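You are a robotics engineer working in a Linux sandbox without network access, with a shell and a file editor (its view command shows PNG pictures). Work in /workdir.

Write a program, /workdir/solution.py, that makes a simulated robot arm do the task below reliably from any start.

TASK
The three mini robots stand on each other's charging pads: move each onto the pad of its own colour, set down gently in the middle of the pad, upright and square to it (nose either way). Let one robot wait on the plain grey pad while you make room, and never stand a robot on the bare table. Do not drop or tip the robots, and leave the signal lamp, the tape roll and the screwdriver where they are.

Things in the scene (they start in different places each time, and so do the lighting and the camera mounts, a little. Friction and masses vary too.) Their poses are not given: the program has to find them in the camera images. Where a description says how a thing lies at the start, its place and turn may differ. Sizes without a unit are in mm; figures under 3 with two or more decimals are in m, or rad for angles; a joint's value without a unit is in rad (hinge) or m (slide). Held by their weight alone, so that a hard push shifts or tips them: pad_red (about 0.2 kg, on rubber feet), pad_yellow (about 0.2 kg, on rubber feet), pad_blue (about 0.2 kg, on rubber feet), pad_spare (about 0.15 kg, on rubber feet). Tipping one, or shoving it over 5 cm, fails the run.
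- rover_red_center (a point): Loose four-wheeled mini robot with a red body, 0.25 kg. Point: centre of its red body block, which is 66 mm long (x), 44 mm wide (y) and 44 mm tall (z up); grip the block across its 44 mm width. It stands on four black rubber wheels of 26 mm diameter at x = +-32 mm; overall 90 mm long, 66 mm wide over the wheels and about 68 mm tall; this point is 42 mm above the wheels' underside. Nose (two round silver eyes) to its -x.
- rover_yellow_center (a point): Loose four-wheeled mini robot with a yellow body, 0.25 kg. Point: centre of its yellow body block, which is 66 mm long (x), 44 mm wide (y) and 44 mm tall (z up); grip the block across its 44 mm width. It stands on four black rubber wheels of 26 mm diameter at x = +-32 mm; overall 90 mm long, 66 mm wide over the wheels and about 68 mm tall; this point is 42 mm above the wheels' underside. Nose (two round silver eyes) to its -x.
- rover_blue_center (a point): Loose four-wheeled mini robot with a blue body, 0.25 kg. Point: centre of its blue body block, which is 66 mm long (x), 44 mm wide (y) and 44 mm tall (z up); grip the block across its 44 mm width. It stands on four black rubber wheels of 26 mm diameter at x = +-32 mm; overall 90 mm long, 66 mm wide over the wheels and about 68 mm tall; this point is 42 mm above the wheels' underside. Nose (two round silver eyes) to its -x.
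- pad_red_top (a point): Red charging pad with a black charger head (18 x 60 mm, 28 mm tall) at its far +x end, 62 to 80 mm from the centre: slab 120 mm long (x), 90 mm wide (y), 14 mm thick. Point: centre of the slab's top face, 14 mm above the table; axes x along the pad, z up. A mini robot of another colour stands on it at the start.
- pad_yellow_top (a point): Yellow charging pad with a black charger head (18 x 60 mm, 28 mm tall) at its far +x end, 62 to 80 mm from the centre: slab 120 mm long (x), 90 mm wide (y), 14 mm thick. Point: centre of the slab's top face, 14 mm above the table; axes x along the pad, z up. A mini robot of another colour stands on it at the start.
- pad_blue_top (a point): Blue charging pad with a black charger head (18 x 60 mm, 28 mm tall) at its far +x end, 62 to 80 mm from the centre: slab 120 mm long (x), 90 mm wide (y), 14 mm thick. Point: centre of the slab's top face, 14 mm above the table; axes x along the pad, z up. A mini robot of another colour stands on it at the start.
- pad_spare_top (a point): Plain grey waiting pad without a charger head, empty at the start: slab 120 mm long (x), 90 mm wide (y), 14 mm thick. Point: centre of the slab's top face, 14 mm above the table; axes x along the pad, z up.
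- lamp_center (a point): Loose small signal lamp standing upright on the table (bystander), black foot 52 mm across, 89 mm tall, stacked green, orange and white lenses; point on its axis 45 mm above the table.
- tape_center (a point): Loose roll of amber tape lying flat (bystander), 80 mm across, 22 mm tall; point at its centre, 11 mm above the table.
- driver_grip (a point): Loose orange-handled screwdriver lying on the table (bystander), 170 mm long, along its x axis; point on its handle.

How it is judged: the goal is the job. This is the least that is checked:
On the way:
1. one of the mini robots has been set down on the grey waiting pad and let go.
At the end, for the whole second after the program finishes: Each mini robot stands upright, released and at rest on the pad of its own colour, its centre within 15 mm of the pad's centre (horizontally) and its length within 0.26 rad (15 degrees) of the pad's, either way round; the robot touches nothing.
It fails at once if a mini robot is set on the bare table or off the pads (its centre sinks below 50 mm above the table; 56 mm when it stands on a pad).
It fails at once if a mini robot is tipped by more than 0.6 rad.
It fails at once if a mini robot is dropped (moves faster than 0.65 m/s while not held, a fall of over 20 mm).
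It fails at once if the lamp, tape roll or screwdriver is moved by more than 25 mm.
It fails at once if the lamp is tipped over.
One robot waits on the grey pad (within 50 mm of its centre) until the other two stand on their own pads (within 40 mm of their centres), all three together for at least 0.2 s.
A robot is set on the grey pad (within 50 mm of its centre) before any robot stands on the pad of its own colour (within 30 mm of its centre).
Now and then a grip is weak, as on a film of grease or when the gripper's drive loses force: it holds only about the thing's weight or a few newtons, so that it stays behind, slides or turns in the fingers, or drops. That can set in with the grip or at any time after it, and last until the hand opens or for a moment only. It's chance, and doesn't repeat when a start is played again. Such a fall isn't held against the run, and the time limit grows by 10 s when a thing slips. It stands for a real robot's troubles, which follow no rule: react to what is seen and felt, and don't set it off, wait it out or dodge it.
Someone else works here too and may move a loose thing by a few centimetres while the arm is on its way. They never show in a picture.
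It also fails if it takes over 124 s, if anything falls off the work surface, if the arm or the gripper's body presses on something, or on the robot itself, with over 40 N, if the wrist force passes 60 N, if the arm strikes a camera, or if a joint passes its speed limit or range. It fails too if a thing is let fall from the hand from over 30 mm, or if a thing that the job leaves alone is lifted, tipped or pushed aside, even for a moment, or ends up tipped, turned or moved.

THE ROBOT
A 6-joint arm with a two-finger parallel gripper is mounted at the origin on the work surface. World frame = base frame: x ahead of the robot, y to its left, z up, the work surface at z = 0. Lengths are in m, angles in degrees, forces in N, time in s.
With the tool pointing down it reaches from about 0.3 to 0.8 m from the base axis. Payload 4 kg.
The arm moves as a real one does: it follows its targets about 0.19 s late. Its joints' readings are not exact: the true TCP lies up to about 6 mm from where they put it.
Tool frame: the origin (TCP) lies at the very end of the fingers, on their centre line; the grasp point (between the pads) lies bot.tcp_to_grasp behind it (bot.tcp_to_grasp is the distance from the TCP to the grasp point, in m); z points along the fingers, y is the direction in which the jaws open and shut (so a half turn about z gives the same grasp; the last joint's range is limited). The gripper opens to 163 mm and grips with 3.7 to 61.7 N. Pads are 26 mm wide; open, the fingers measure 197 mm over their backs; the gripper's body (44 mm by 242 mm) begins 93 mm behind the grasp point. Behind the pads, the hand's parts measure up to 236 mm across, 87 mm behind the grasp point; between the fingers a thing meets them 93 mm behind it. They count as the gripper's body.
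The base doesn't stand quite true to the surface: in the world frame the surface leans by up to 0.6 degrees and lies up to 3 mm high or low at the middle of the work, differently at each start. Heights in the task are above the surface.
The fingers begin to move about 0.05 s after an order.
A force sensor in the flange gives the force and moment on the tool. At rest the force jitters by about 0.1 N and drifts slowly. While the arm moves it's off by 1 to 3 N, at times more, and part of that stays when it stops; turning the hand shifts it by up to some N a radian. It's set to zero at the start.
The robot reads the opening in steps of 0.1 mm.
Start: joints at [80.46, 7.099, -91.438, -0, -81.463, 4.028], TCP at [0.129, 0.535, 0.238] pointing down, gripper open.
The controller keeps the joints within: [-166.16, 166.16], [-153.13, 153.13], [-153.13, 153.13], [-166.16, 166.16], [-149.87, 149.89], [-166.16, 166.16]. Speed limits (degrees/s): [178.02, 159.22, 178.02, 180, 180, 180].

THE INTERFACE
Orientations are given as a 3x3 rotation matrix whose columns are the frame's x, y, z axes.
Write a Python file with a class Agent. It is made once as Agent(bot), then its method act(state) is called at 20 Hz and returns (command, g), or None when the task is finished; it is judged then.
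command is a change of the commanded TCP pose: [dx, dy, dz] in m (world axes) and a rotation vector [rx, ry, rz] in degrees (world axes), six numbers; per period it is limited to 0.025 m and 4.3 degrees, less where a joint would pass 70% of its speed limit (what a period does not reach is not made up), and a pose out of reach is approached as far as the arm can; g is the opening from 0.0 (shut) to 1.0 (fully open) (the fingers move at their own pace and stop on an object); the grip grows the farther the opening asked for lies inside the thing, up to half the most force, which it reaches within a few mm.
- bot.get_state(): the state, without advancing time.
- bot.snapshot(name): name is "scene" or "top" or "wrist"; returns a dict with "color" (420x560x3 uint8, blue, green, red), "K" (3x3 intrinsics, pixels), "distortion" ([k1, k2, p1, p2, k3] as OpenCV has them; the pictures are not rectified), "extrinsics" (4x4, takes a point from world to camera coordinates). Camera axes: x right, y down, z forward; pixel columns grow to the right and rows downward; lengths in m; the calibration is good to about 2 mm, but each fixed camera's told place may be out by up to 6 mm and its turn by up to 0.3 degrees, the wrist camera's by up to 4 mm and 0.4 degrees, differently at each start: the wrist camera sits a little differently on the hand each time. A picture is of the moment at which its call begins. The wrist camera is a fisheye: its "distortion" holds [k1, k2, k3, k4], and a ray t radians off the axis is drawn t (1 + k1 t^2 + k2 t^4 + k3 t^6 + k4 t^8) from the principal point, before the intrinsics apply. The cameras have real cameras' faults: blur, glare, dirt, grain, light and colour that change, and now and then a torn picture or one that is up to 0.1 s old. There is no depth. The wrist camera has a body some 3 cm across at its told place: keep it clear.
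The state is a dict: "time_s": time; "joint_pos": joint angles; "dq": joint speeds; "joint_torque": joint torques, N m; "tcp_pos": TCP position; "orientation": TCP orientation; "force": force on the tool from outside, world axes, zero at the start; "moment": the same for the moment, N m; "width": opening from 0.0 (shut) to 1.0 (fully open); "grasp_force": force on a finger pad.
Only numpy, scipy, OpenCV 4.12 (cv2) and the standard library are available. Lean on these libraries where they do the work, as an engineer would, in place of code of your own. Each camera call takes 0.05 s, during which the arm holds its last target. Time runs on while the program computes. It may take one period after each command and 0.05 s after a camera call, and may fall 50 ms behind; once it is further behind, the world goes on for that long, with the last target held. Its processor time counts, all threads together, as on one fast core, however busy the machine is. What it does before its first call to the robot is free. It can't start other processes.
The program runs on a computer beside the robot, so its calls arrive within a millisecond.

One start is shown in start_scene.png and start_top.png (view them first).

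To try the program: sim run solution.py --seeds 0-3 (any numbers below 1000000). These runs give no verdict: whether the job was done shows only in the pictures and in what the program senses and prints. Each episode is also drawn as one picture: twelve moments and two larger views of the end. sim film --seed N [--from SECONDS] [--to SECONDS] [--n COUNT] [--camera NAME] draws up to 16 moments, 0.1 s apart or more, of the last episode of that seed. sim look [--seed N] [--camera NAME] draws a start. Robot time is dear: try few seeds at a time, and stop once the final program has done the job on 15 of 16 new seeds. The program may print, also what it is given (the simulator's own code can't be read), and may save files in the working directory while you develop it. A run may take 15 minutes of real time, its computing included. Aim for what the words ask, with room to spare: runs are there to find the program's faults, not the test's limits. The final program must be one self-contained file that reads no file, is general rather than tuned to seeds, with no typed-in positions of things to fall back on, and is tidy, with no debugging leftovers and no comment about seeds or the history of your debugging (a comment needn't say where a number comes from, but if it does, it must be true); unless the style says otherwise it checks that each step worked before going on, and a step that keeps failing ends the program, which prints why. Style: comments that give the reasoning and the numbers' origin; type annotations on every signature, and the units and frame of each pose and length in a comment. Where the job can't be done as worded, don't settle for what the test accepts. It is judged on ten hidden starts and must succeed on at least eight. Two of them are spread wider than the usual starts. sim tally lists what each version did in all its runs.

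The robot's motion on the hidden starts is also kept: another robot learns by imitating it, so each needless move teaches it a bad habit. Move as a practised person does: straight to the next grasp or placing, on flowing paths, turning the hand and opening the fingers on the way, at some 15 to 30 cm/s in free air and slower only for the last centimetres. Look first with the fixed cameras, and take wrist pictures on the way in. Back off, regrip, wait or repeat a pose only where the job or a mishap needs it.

View /workdir/start_scene.png

View /workdir/start_top.png

```bash
cd /workdir; ls -la; sim --help; sim run --help; sim look --help; sim film --help; nproc; python3 -c "import cv2,scipy,numpy;print(cv2.__version__,scipy.__version__,numpy.__version__)"
```

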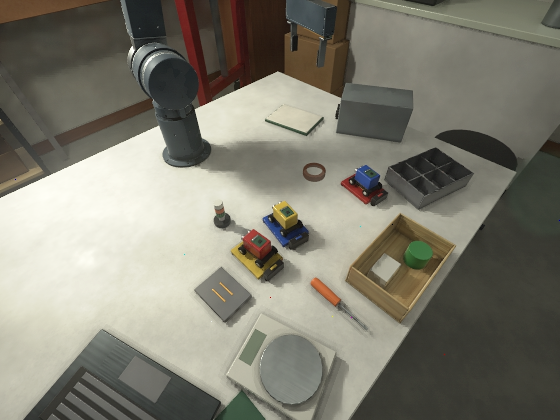

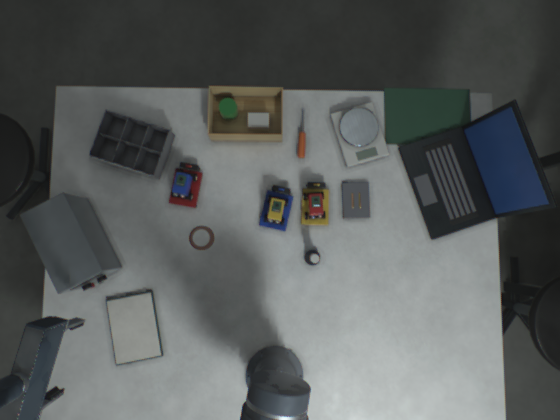

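```text
total 512
drwxr-xr-x  3 agent agent   4096 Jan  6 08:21 .
drwxr-xr-x 23 root  root    4096 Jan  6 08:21 ..
drwxr-xr-x  2 agent agent   4096 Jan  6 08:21 pics
-rw-r--r--  1 agent agent 292140 Jan  1  1970 start_scene.png
-rw-r--r--  1 agent agent 215068 Jan  1  1970 start_top.png
usage: sim [-h] {run,look,film,tally} ...

positional arguments:
  {run,look,film,tally}

options:
  -h, --help            show this help message and exit
usage: sim run [-h] [--seeds SEEDS] [--film] program

positional arguments:
  program

options:
  -h, --help     show this help message and exit
  --seeds SEEDS
  --film
usage: sim look [-h] [--seed SEED] [--camera CAMERA]

options:
  -h, --help       show this help message and exit
  --seed SEED
  --camera CAMERA
usage: sim film [-h] [--seed SEED] [--from START] [--to STOP] [--n N]
                [--camera CAMERA]

options:
  -h, --help       show this help message and exit
  --seed SEED
  --from START
  --to STOP
  --n N
  --camera CAMERA
4
4.12.0 1.16.1 2.3.5
```

```bash
cd /workdir; for s in 1 2 3 4 5 6; do sim look --seed $s --camera top; done; sim look --seed 1 --camera wrist; sim look --seed 1; ls -la . pics
```

```text
picture: /workdir/pics/look_1.png
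picture: /workdir/pics/look_2.png
picture: /workdir/pics/look_3.png
picture: /workdir/pics/look_4.png
picture: /workdir/pics/look_5.png
picture: /workdir/pics/look_6.png
picture: /workdir/pics/look_7.png
picture: /workdir/pics/look_8.png
.:
total 512
drwxr-xr-x  3 agent agent   4096 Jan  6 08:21 .
drwxr-xr-x 23 root  root    4096 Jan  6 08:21 ..
drwxr-xr-x  2 agent agent   4096 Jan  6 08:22 pics
-rw-r--r--  1 agent agent 292140 Jan  1  1970 start_scene.png
-rw-r--r--  1 agent agent 215068 Jan  1  1970 start_top.png

pics:
total 2340
drwxr-xr-x 2 agent agent   4096 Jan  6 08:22 .
drwxr-xr-x 3 agent agent   4096 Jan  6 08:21 ..
-rw-r--r-- 1 agent agent 246330 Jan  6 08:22 look_1.png
-rw-r--r-- 1 agent agent 388328 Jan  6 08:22 look_2.png
-rw-r--r-- 1 agent agent 304864 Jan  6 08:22 look_3.png
-rw-r--r-- 1 agent agent 236391 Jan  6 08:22 look_4.png
-rw-r--r-- 1 agent agent 233278 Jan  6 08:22 look_5.png
-rw-r--r-- 1 agent agent 391079 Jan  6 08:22 look_6.png
-rw-r--r-- 1 agent agent 292885 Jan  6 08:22 look_7.png
-rw-r--r-- 1 agent agent 279941 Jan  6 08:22 look_8.png
```

```bash
cd /workdir; python3 -c "
import cv2,numpy as np
I=[cv2.imread(f'pics/look_{i}.png') for i in range(1,9)]
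print([i.shape for i in I])
I.append(I[0]*0)
cv2.imwrite('m.png',np.vstack([np.hstack(I[i:i+3]) for i in (0,3,6)]))"
```

View /workdir/m.png

```text
[(420, 560, 3), (420, 560, 3), (420, 560, 3), (420, 560, 3), (420, 560, 3), (420, 560, 3), (420, 560, 3), (420, 560, 3)]
```

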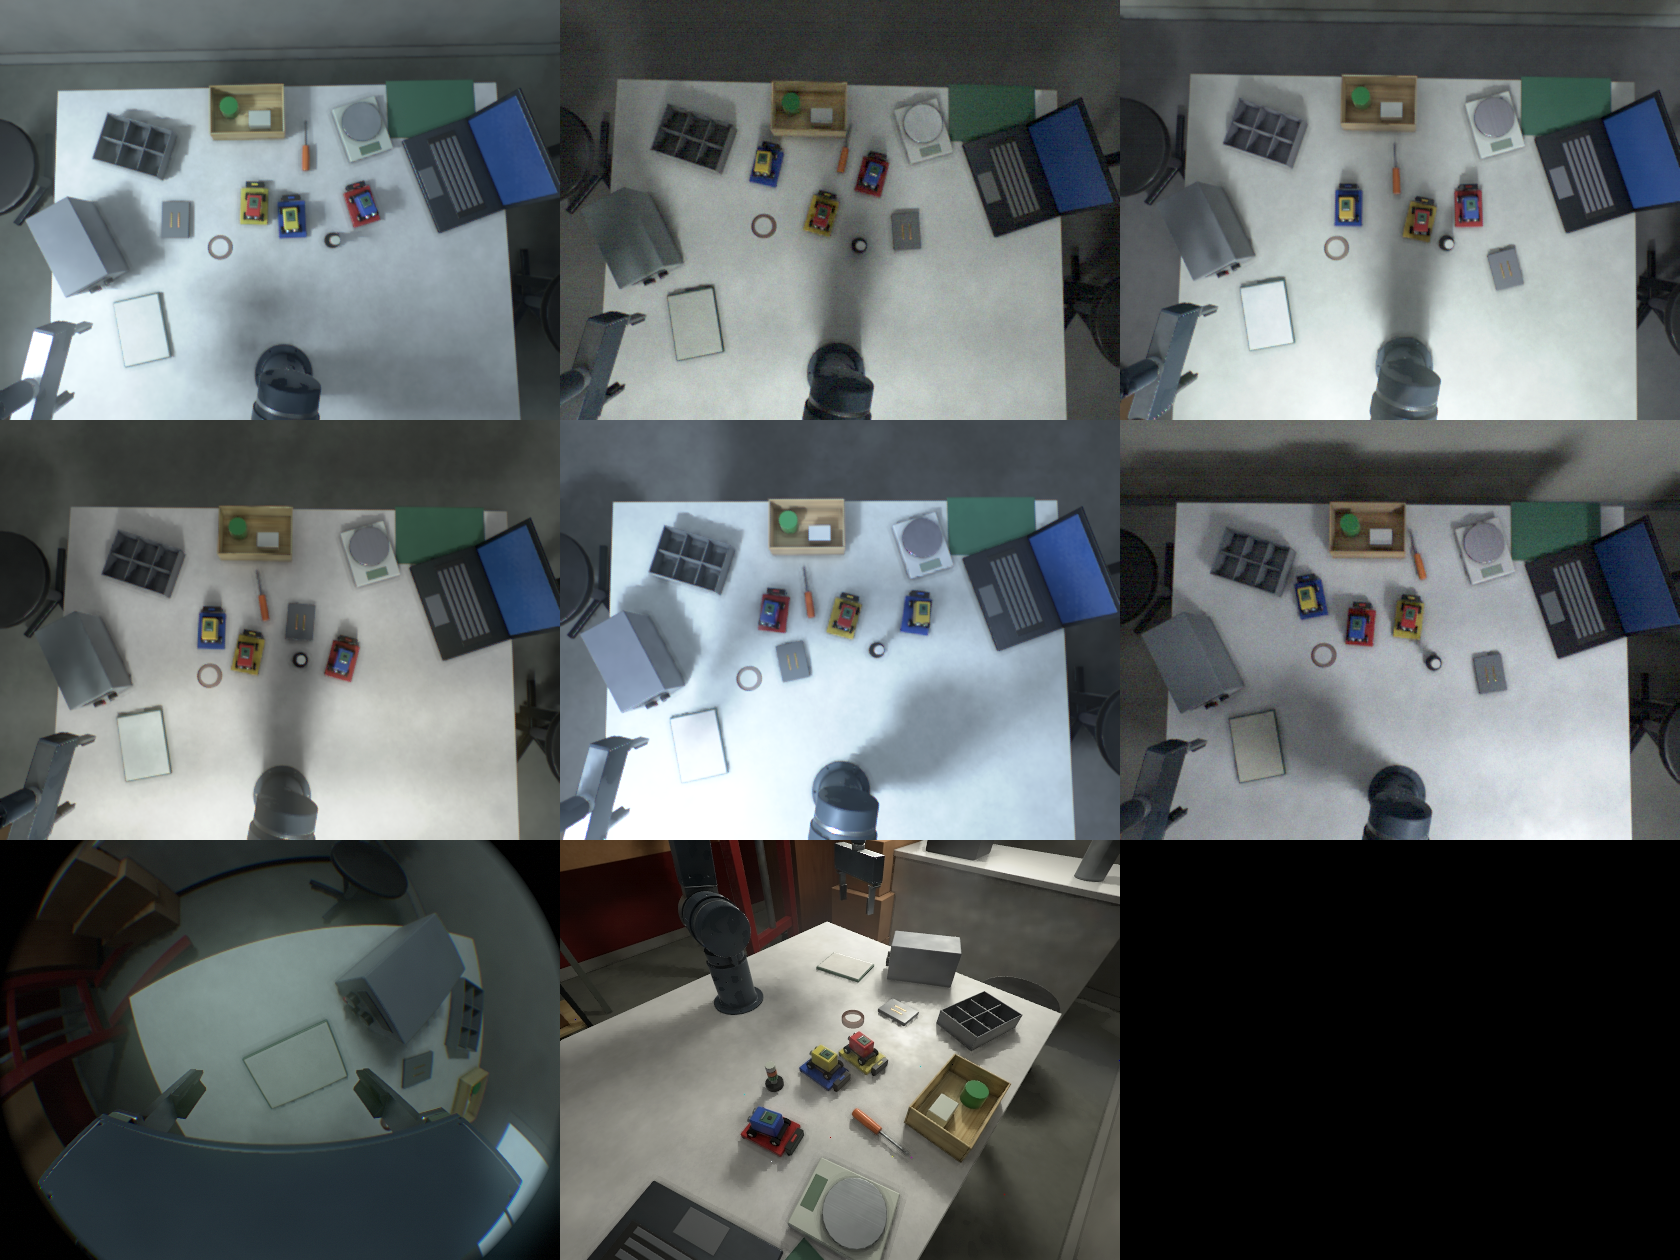

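```bash
cd /workdir; mkdir -p data; cat > probe0.py <<'E'
import numpy as np, pickle, os, time
class Agent:
    def __init__(s, bot):
        s.bot=bot
        d={'state':bot.get_state()}
        for c in ('top','scene','wrist'):
            d[c]=[bot.snapshot(c) for _ in range(2)]
        n=len(os.listdir('/workdir/data'))
        import hashlib
        h=hashlib.md5(d['top'][0]['extrinsics'].tobytes() if hasattr(d['top'][0]['extrinsics'],'tobytes') else str(d['top'][0]['extrinsics']).encode()).hexdigest()[:6]
        pickle.dump(d,open(f'/workdir/data/s_{h}.pkl','wb'))
        print(h,bot.tcp_to_grasp)
        np.set_printoptions(precision=4,suppress=True)
        print(d['state'])
        for c in ('top','scene','wrist'):
            x=d[c][0]; print(c,x.keys(),x['K'],x['distortion'],np.linalg.inv(x['extrinsics']))
    def act(s,st): return None
E
sim run probe0.py --seeds 1; ls data
```

```text
seed 1: ran (1.6 s)
  peaks (forces smoothed over 0.04 s; joint_speed as a share of its limit): {'wrist_N': 0.04, 'joint_speed': 0.0}
  printed:
    115c8f 0.0115
    {'time_s': 0.0, 'joint_pos': array([ 80.4609,   7.1249, -91.4445,   0.0019, -81.4627,   4.0285]), 'dq': array([-0.0265,  0.0215, -0.0587, -0.0034,  0.0747,  0.1076]), 'joint_torque': array([ -0.2448, -37.337 ,  30.2142,  -0.8543,  -0.0045,   0.0073]), 'tcp_pos': array([0.129 , 0.5346, 0.2382]), 'orientation': array([[ 0.2346,  0.9721, -0.0001],
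           [ 0.9721, -0.2346, -0.0005],
           [-0.0006,  0.    , -1.    ]]), 'force': array([0., 0., 0.]), 'moment': array([0.0045, 0.003 , 0.0017]), 'grasp_force': 0.0, 'width': 0.9999632623071271}
    top dict_keys(['color', 'K', 'distortion', 'extrinsics']) [[372.3737   0.     279.6181]
     [  0.     372.3737 209.6487]
     [  0.       0.       1.    ]] [0. 0. 0. 0. 0.] [[-0.0202 -0.997   0.0751  0.4281]
     [-0.9998  0.0202  0.0001  0.0097]
     [-0.0017 -0.075  -0.9972  1.2286]
     [ 0.      0.      0.      1.    ]]
    scene dict_keys(['color', 'K', 'distortion', 'extrinsics']) [[290.6556   0.     279.5   ]
     [  0.     290.6556 209.5   ]
     [  0.       0.       1.    ]] [ 0.001  -0.0002  0.      0.      0.    ] [[ 0.7428  0.4822 -0.4645  0.9037]
     [ 0.6695 -0.5344  0.5159 -0.4215]
     [ 0.0006 -0.6942 -0.7198  0.6729]
     [ 0.      0.      0.      1.    ]]
    wrist dict_keys(['color', 'K', 'distortion', 'extrinsics']) [[186.375    0.     279.5   ]
     [  0.     186.4625 209.5   ]
     [  0.       0.       1.    ]] [-0.0129 -0.0052  0.      0.    ] [[ 0.9718 -0.2261 -0.0666  0.1472]
     [-0.2357 -0.9325 -0.2738  0.6152]
     [-0.0002  0.2818 -0.9595  0.4131]
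     [ 0.      0.      0.      1.    ]]
1 run
s_115c8f.pkl
```

```bash
cd /workdir; sed -i '/print(d\[.state/d;/for c in (.top.,.scene.,.wrist.):$/{x;s/^/x/;x}' probe0.py; python3 - <<'E'
s=open('probe0.py').read()
s=s.replace("x=d[c][0]; print(c,x.keys(),x['K'],x['distortion'],np.linalg.inv(x['extrinsics']))","x=d[c][0]; print(c,x['K'][0,0].round(1),np.linalg.inv(x['extrinsics'])[:3,3])")
open('probe0.py','w').write(s)
E
sim run probe0.py --seeds 2-7 | grep -v peaks; python3 - <<'E'
import pickle,glob,cv2,numpy as np
rows=[]
for f in sorted(glob.glob('/workdir/data/s_*'))[:4]:
    d=pickle.load(open(f,'rb'))
    rows.append(np.hstack([cv2.resize(d['top'][0]['color'][140:290,140:410],None,fx=3,fy=3,interpolation=cv2.INTER_CUBIC),cv2.resize(d['scene'][0]['color'][140:340,150:450],(675,450),interpolation=cv2.INTER_CUBIC)]))
cv2.imwrite('/workdir/m.png',np.vstack(rows))
E
```

View /workdir/m.png

```text
seed 2: ran (1.6 s)
  printed:
    6469d9 0.0115
    top 372.4 [0.4272 0.0174 1.2327]
    scene 290.7 [ 0.9134 -0.3992  0.6975]
    wrist 186.4 [0.1473 0.6152 0.4131]
seed 3: ran (1.6 s)
  printed:
    85c3da 0.0115
    top 372.4 [0.4302 0.0057 1.2312]
    scene 290.7 [ 0.9069 -0.4118  0.7019]
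    wrist 186.4 [0.1473 0.6152 0.4131]
seed 4: ran (1.6 s)
  printed:
    97805e 0.0115
    top 372.4 [ 0.4263 -0.0019  1.235 ]
    scene 290.7 [ 0.9156 -0.3834  0.7024]
    wrist 186.4 [0.1472 0.6149 0.4125]
seed 5: ran (1.6 s)
  printed:
    5cb711 0.0115
    top 372.4 [0.4282 0.0104 1.2183]
    scene 290.7 [ 0.9018 -0.4187  0.6957]
    wrist 186.4 [0.1472 0.6149 0.4125]
seed 6: ran (1.6 s)
  printed:
    48710c 0.0115
    top 372.4 [ 0.4638 -0.0072  1.2243]
    scene 290.7 [ 0.9021 -0.4075  0.7059]
    wrist 186.4 [0.1472 0.6152 0.4131]
seed 7: ran (1.6 s)
  printed:
    c4403f 0.0115
    top 372.4 [ 0.4091 -0.0102  1.2129]
    scene 290.7 [ 0.8865 -0.4231  0.6751]
    wrist 186.4 [0.1473 0.6152 0.4131]
6 run
```

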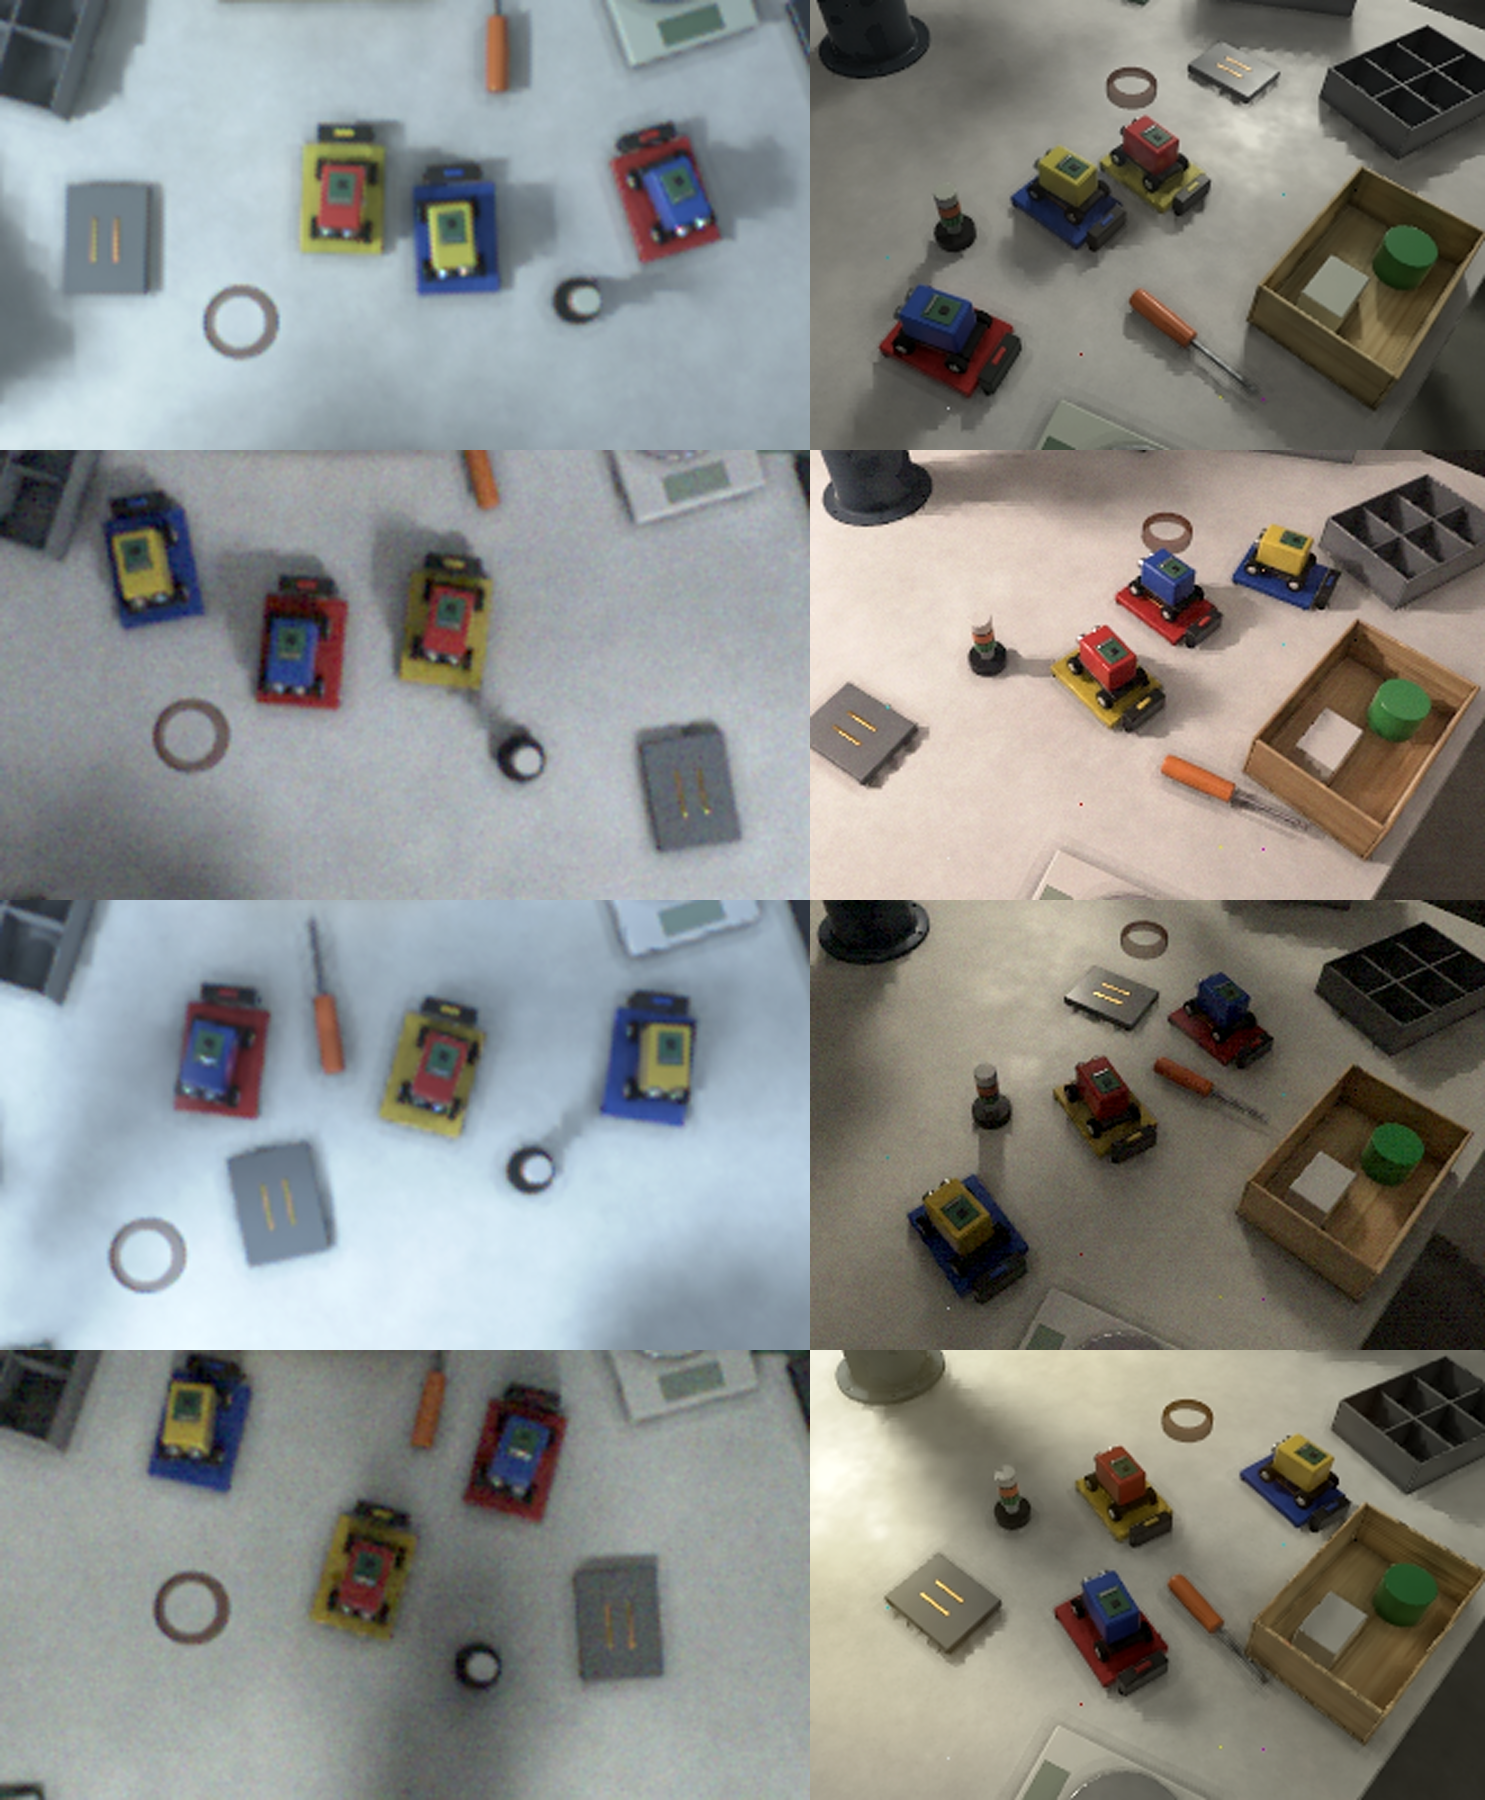

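```bash
cd /workdir; python3 - <<'E'
import pickle,numpy as np
d=pickle.load(open('data/s_115c8f.pkl','rb'))['top'][0]
T=np.linalg.inv(d['extrinsics']);K=d['K']
def bp(u,v,z):
    u=140+(u+.5)/3-.5;v=140+(v+.5)/3-.5
    r=T[:3,:3]@np.linalg.solve(K,[u,v,1]);return T[:3,3]+r*(z-T[2,3])/r[2]
print(bp(341,198,.078),bp(449,240,.078),bp(676,193,.078),bp(106,238,.014),bp(342,198,.014))
E
cat > probe1.py <<'E'
import numpy as np, pickle
from scipy.spatial.transform import Rotation as Ro
def Rd(y):
    c,s=np.cos(y),np.sin(y); return np.array([[c,s,0],[s,-c,0],[0,0,-1.]])
class Agent:
    def __init__(s, bot):
        s.bot=bot; st=bot.get_state(); s.p=np.array(st['tcp_pos']); s.R=np.array(st['orientation']); s.g=1
        s.log=[]; s.im=[]; s.gen=s.run()
    def snap(s,tag,cams=('wrist',)):
        for c in cams:
            st=s.bot.get_state(); s.im.append((tag,c,st,s.bot.snapshot(c)))
    def go(s,p,y,g,v=.25,hold=0,snap=0):
        p=np.array(p); R=Rd(np.radians(y)); p0=s.p.copy(); rv=Ro.from_matrix(R@s.R.T).as_rotvec(); R0=s.R
        n=max(1,int(np.linalg.norm(p-p0)/v*20*1.5)); s.g=g
        for i in range(1,n+1):
            a=i/n; a=a*a*(3-2*a); q=p0+a*(p-p0); Q=Ro.from_rotvec(a*rv).as_matrix()@R0
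            c=np.r_[q-s.p,Ro.from_matrix(Q@s.R.T).as_rotvec(degrees=True)]; s.p=q; s.R=Q
            if snap and i%snap==0: s.snap('mv')
            yield c
        for i in range(hold): yield np.zeros(6)
    def run(s):
        A=(0.5355,0.0785); B=(0.4955,0.3290)
        yield from s.go([*A,.22],-1,.55,hold=10,snap=10); s.snap('hi')
        yield from s.go([*A,.12],-1,.55,hold=10); s.snap('mid',('wrist','top','scene'))
        yield from s.go([*A,.05],-1,.55,v=.1,hold=10); s.snap('low')
        yield from s.go([*A,.05],-1,.2,hold=25); s.snap('grip')
        yield from s.go([*A,.16],-1,.2,hold=10); s.snap('lift',('wrist','top','scene'))
        yield from s.go([*B,.16],-1,.2,hold=10,snap=6); s.snap('over')
        yield from s.go([*B,.08],-1,.2,hold=10); s.snap('near')
        yield from s.go([*B,.047],-1,.2,v=.02,hold=10); s.snap('down')
        yield from s.go([*B,.047],-1,.55,hold=15); s.snap('open')
        yield from s.go([*B,.16],-1,.55,hold=10); s.snap('up',('wrist','top','scene'))
        yield from s.go([*A,.16],-1,.55,hold=10); s.snap('empty')
    def act(s,st):
        try: c=next(s.gen)
        except StopIteration:
            pickle.dump((s.log,s.im),open('/workdir/data/probe1.pkl','wb')); return None
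        s.log.append((st,s.p.copy(),s.g)); return c,s.g
E
```

```text
[0.5287926 0.0911522 0.078    ] [ 0.48308635 -0.01951856  0.078     ] [ 0.52695058 -0.25518812  0.078     ] [0.49587669 0.3521842  0.014     ] [0.53436834 0.09459012 0.014     ]
```

```bash
cd /workdir; sed -i 's/A=(0.5355,0.0785); B=(0.4955,0.3290)/A=(0.529,0.091); B=(0.496,0.352)/' probe1.py; sim run probe1.py --seeds 1; python3 - <<'E'
import pickle,numpy as np,cv2
log,im=pickle.load(open('data/probe1.pkl','rb'))
I=[]
for tag,c,st,s in im:
    if c=='wrist' and tag!='mv':
        x=s['color'].copy();cv2.putText(x,tag,(5,20),0,.7,(255,255,255),2);I.append(x)
        T=np.eye(4);T[:3,:3]=st['orientation'];T[:3,3]=st['tcp_pos']
        print(tag,(np.linalg.inv(T)@np.linalg.inv(s['extrinsics']))[:3].round(4).tolist())
I+= [I[0]*0]*(12-len(I))
cv2.imwrite('m.png',np.vstack([np.hstack(I[i:i+3]) for i in (0,3,6,9)]))
E
```

View /workdir/m.png

```text
seed 1: ran (21.8 s)
  peaks (forces smoothed over 0.04 s; joint_speed as a share of its limit): {'wrist_N': 29.38, 'joint_speed': 0.18}
seed 1 drawn, picture: /workdir/pics/film_8_1.png
1 run
hi [[-0.0011, -0.9596, -0.2812, 0.0825], [1.0, -0.001, -0.0006, -0.0012], [0.0003, -0.2812, 0.9596, -0.175]]
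mid [[-0.0011, -0.9596, -0.2812, 0.0825], [1.0, -0.001, -0.0005, -0.0012], [0.0002, -0.2812, 0.9596, -0.1749]]
low [[-0.0011, -0.9597, -0.2812, 0.0825], [1.0, -0.001, -0.0005, -0.0011], [0.0002, -0.2812, 0.9597, -0.175]]
grip [[-0.0011, -0.9596, -0.2812, 0.0825], [1.0, -0.001, -0.0005, -0.0011], [0.0002, -0.2812, 0.9596, -0.1749]]
lift [[-0.0012, -0.9597, -0.2812, 0.0825], [1.0, -0.0011, -0.0006, -0.0011], [0.0002, -0.2812, 0.9597, -0.175]]
over [[-0.0011, -0.9596, -0.2812, 0.0825], [1.0, -0.001, -0.0005, -0.0012], [0.0002, -0.2812, 0.9596, -0.1749]]
near [[-0.0012, -0.9596, -0.2812, 0.0825], [1.0, -0.0011, -0.0005, -0.0011], [0.0002, -0.2812, 0.9596, -0.1749]]
down [[-0.0011, -0.9596, -0.2812, 0.0825], [1.0, -0.001, -0.0005, -0.0012], [0.0002, -0.2812, 0.9596, -0.1749]]
open [[-0.0011, -0.9596, -0.2812, 0.0825], [1.0, -0.001, -0.0005, -0.0012], [0.0002, -0.2812, 0.9596, -0.1749]]
up [[-0.0011, -0.9596, -0.2813, 0.0825], [1.0, -0.001, -0.0005, -0.0012], [0.0002, -0.2813, 0.9596, -0.1749]]
empty [[-0.0011, -0.9596, -0.2812, 0.0825], [1.0, -0.001, -0.0006, -0.0012], [0.0003, -0.2812, 0.9596, -0.175]]
```

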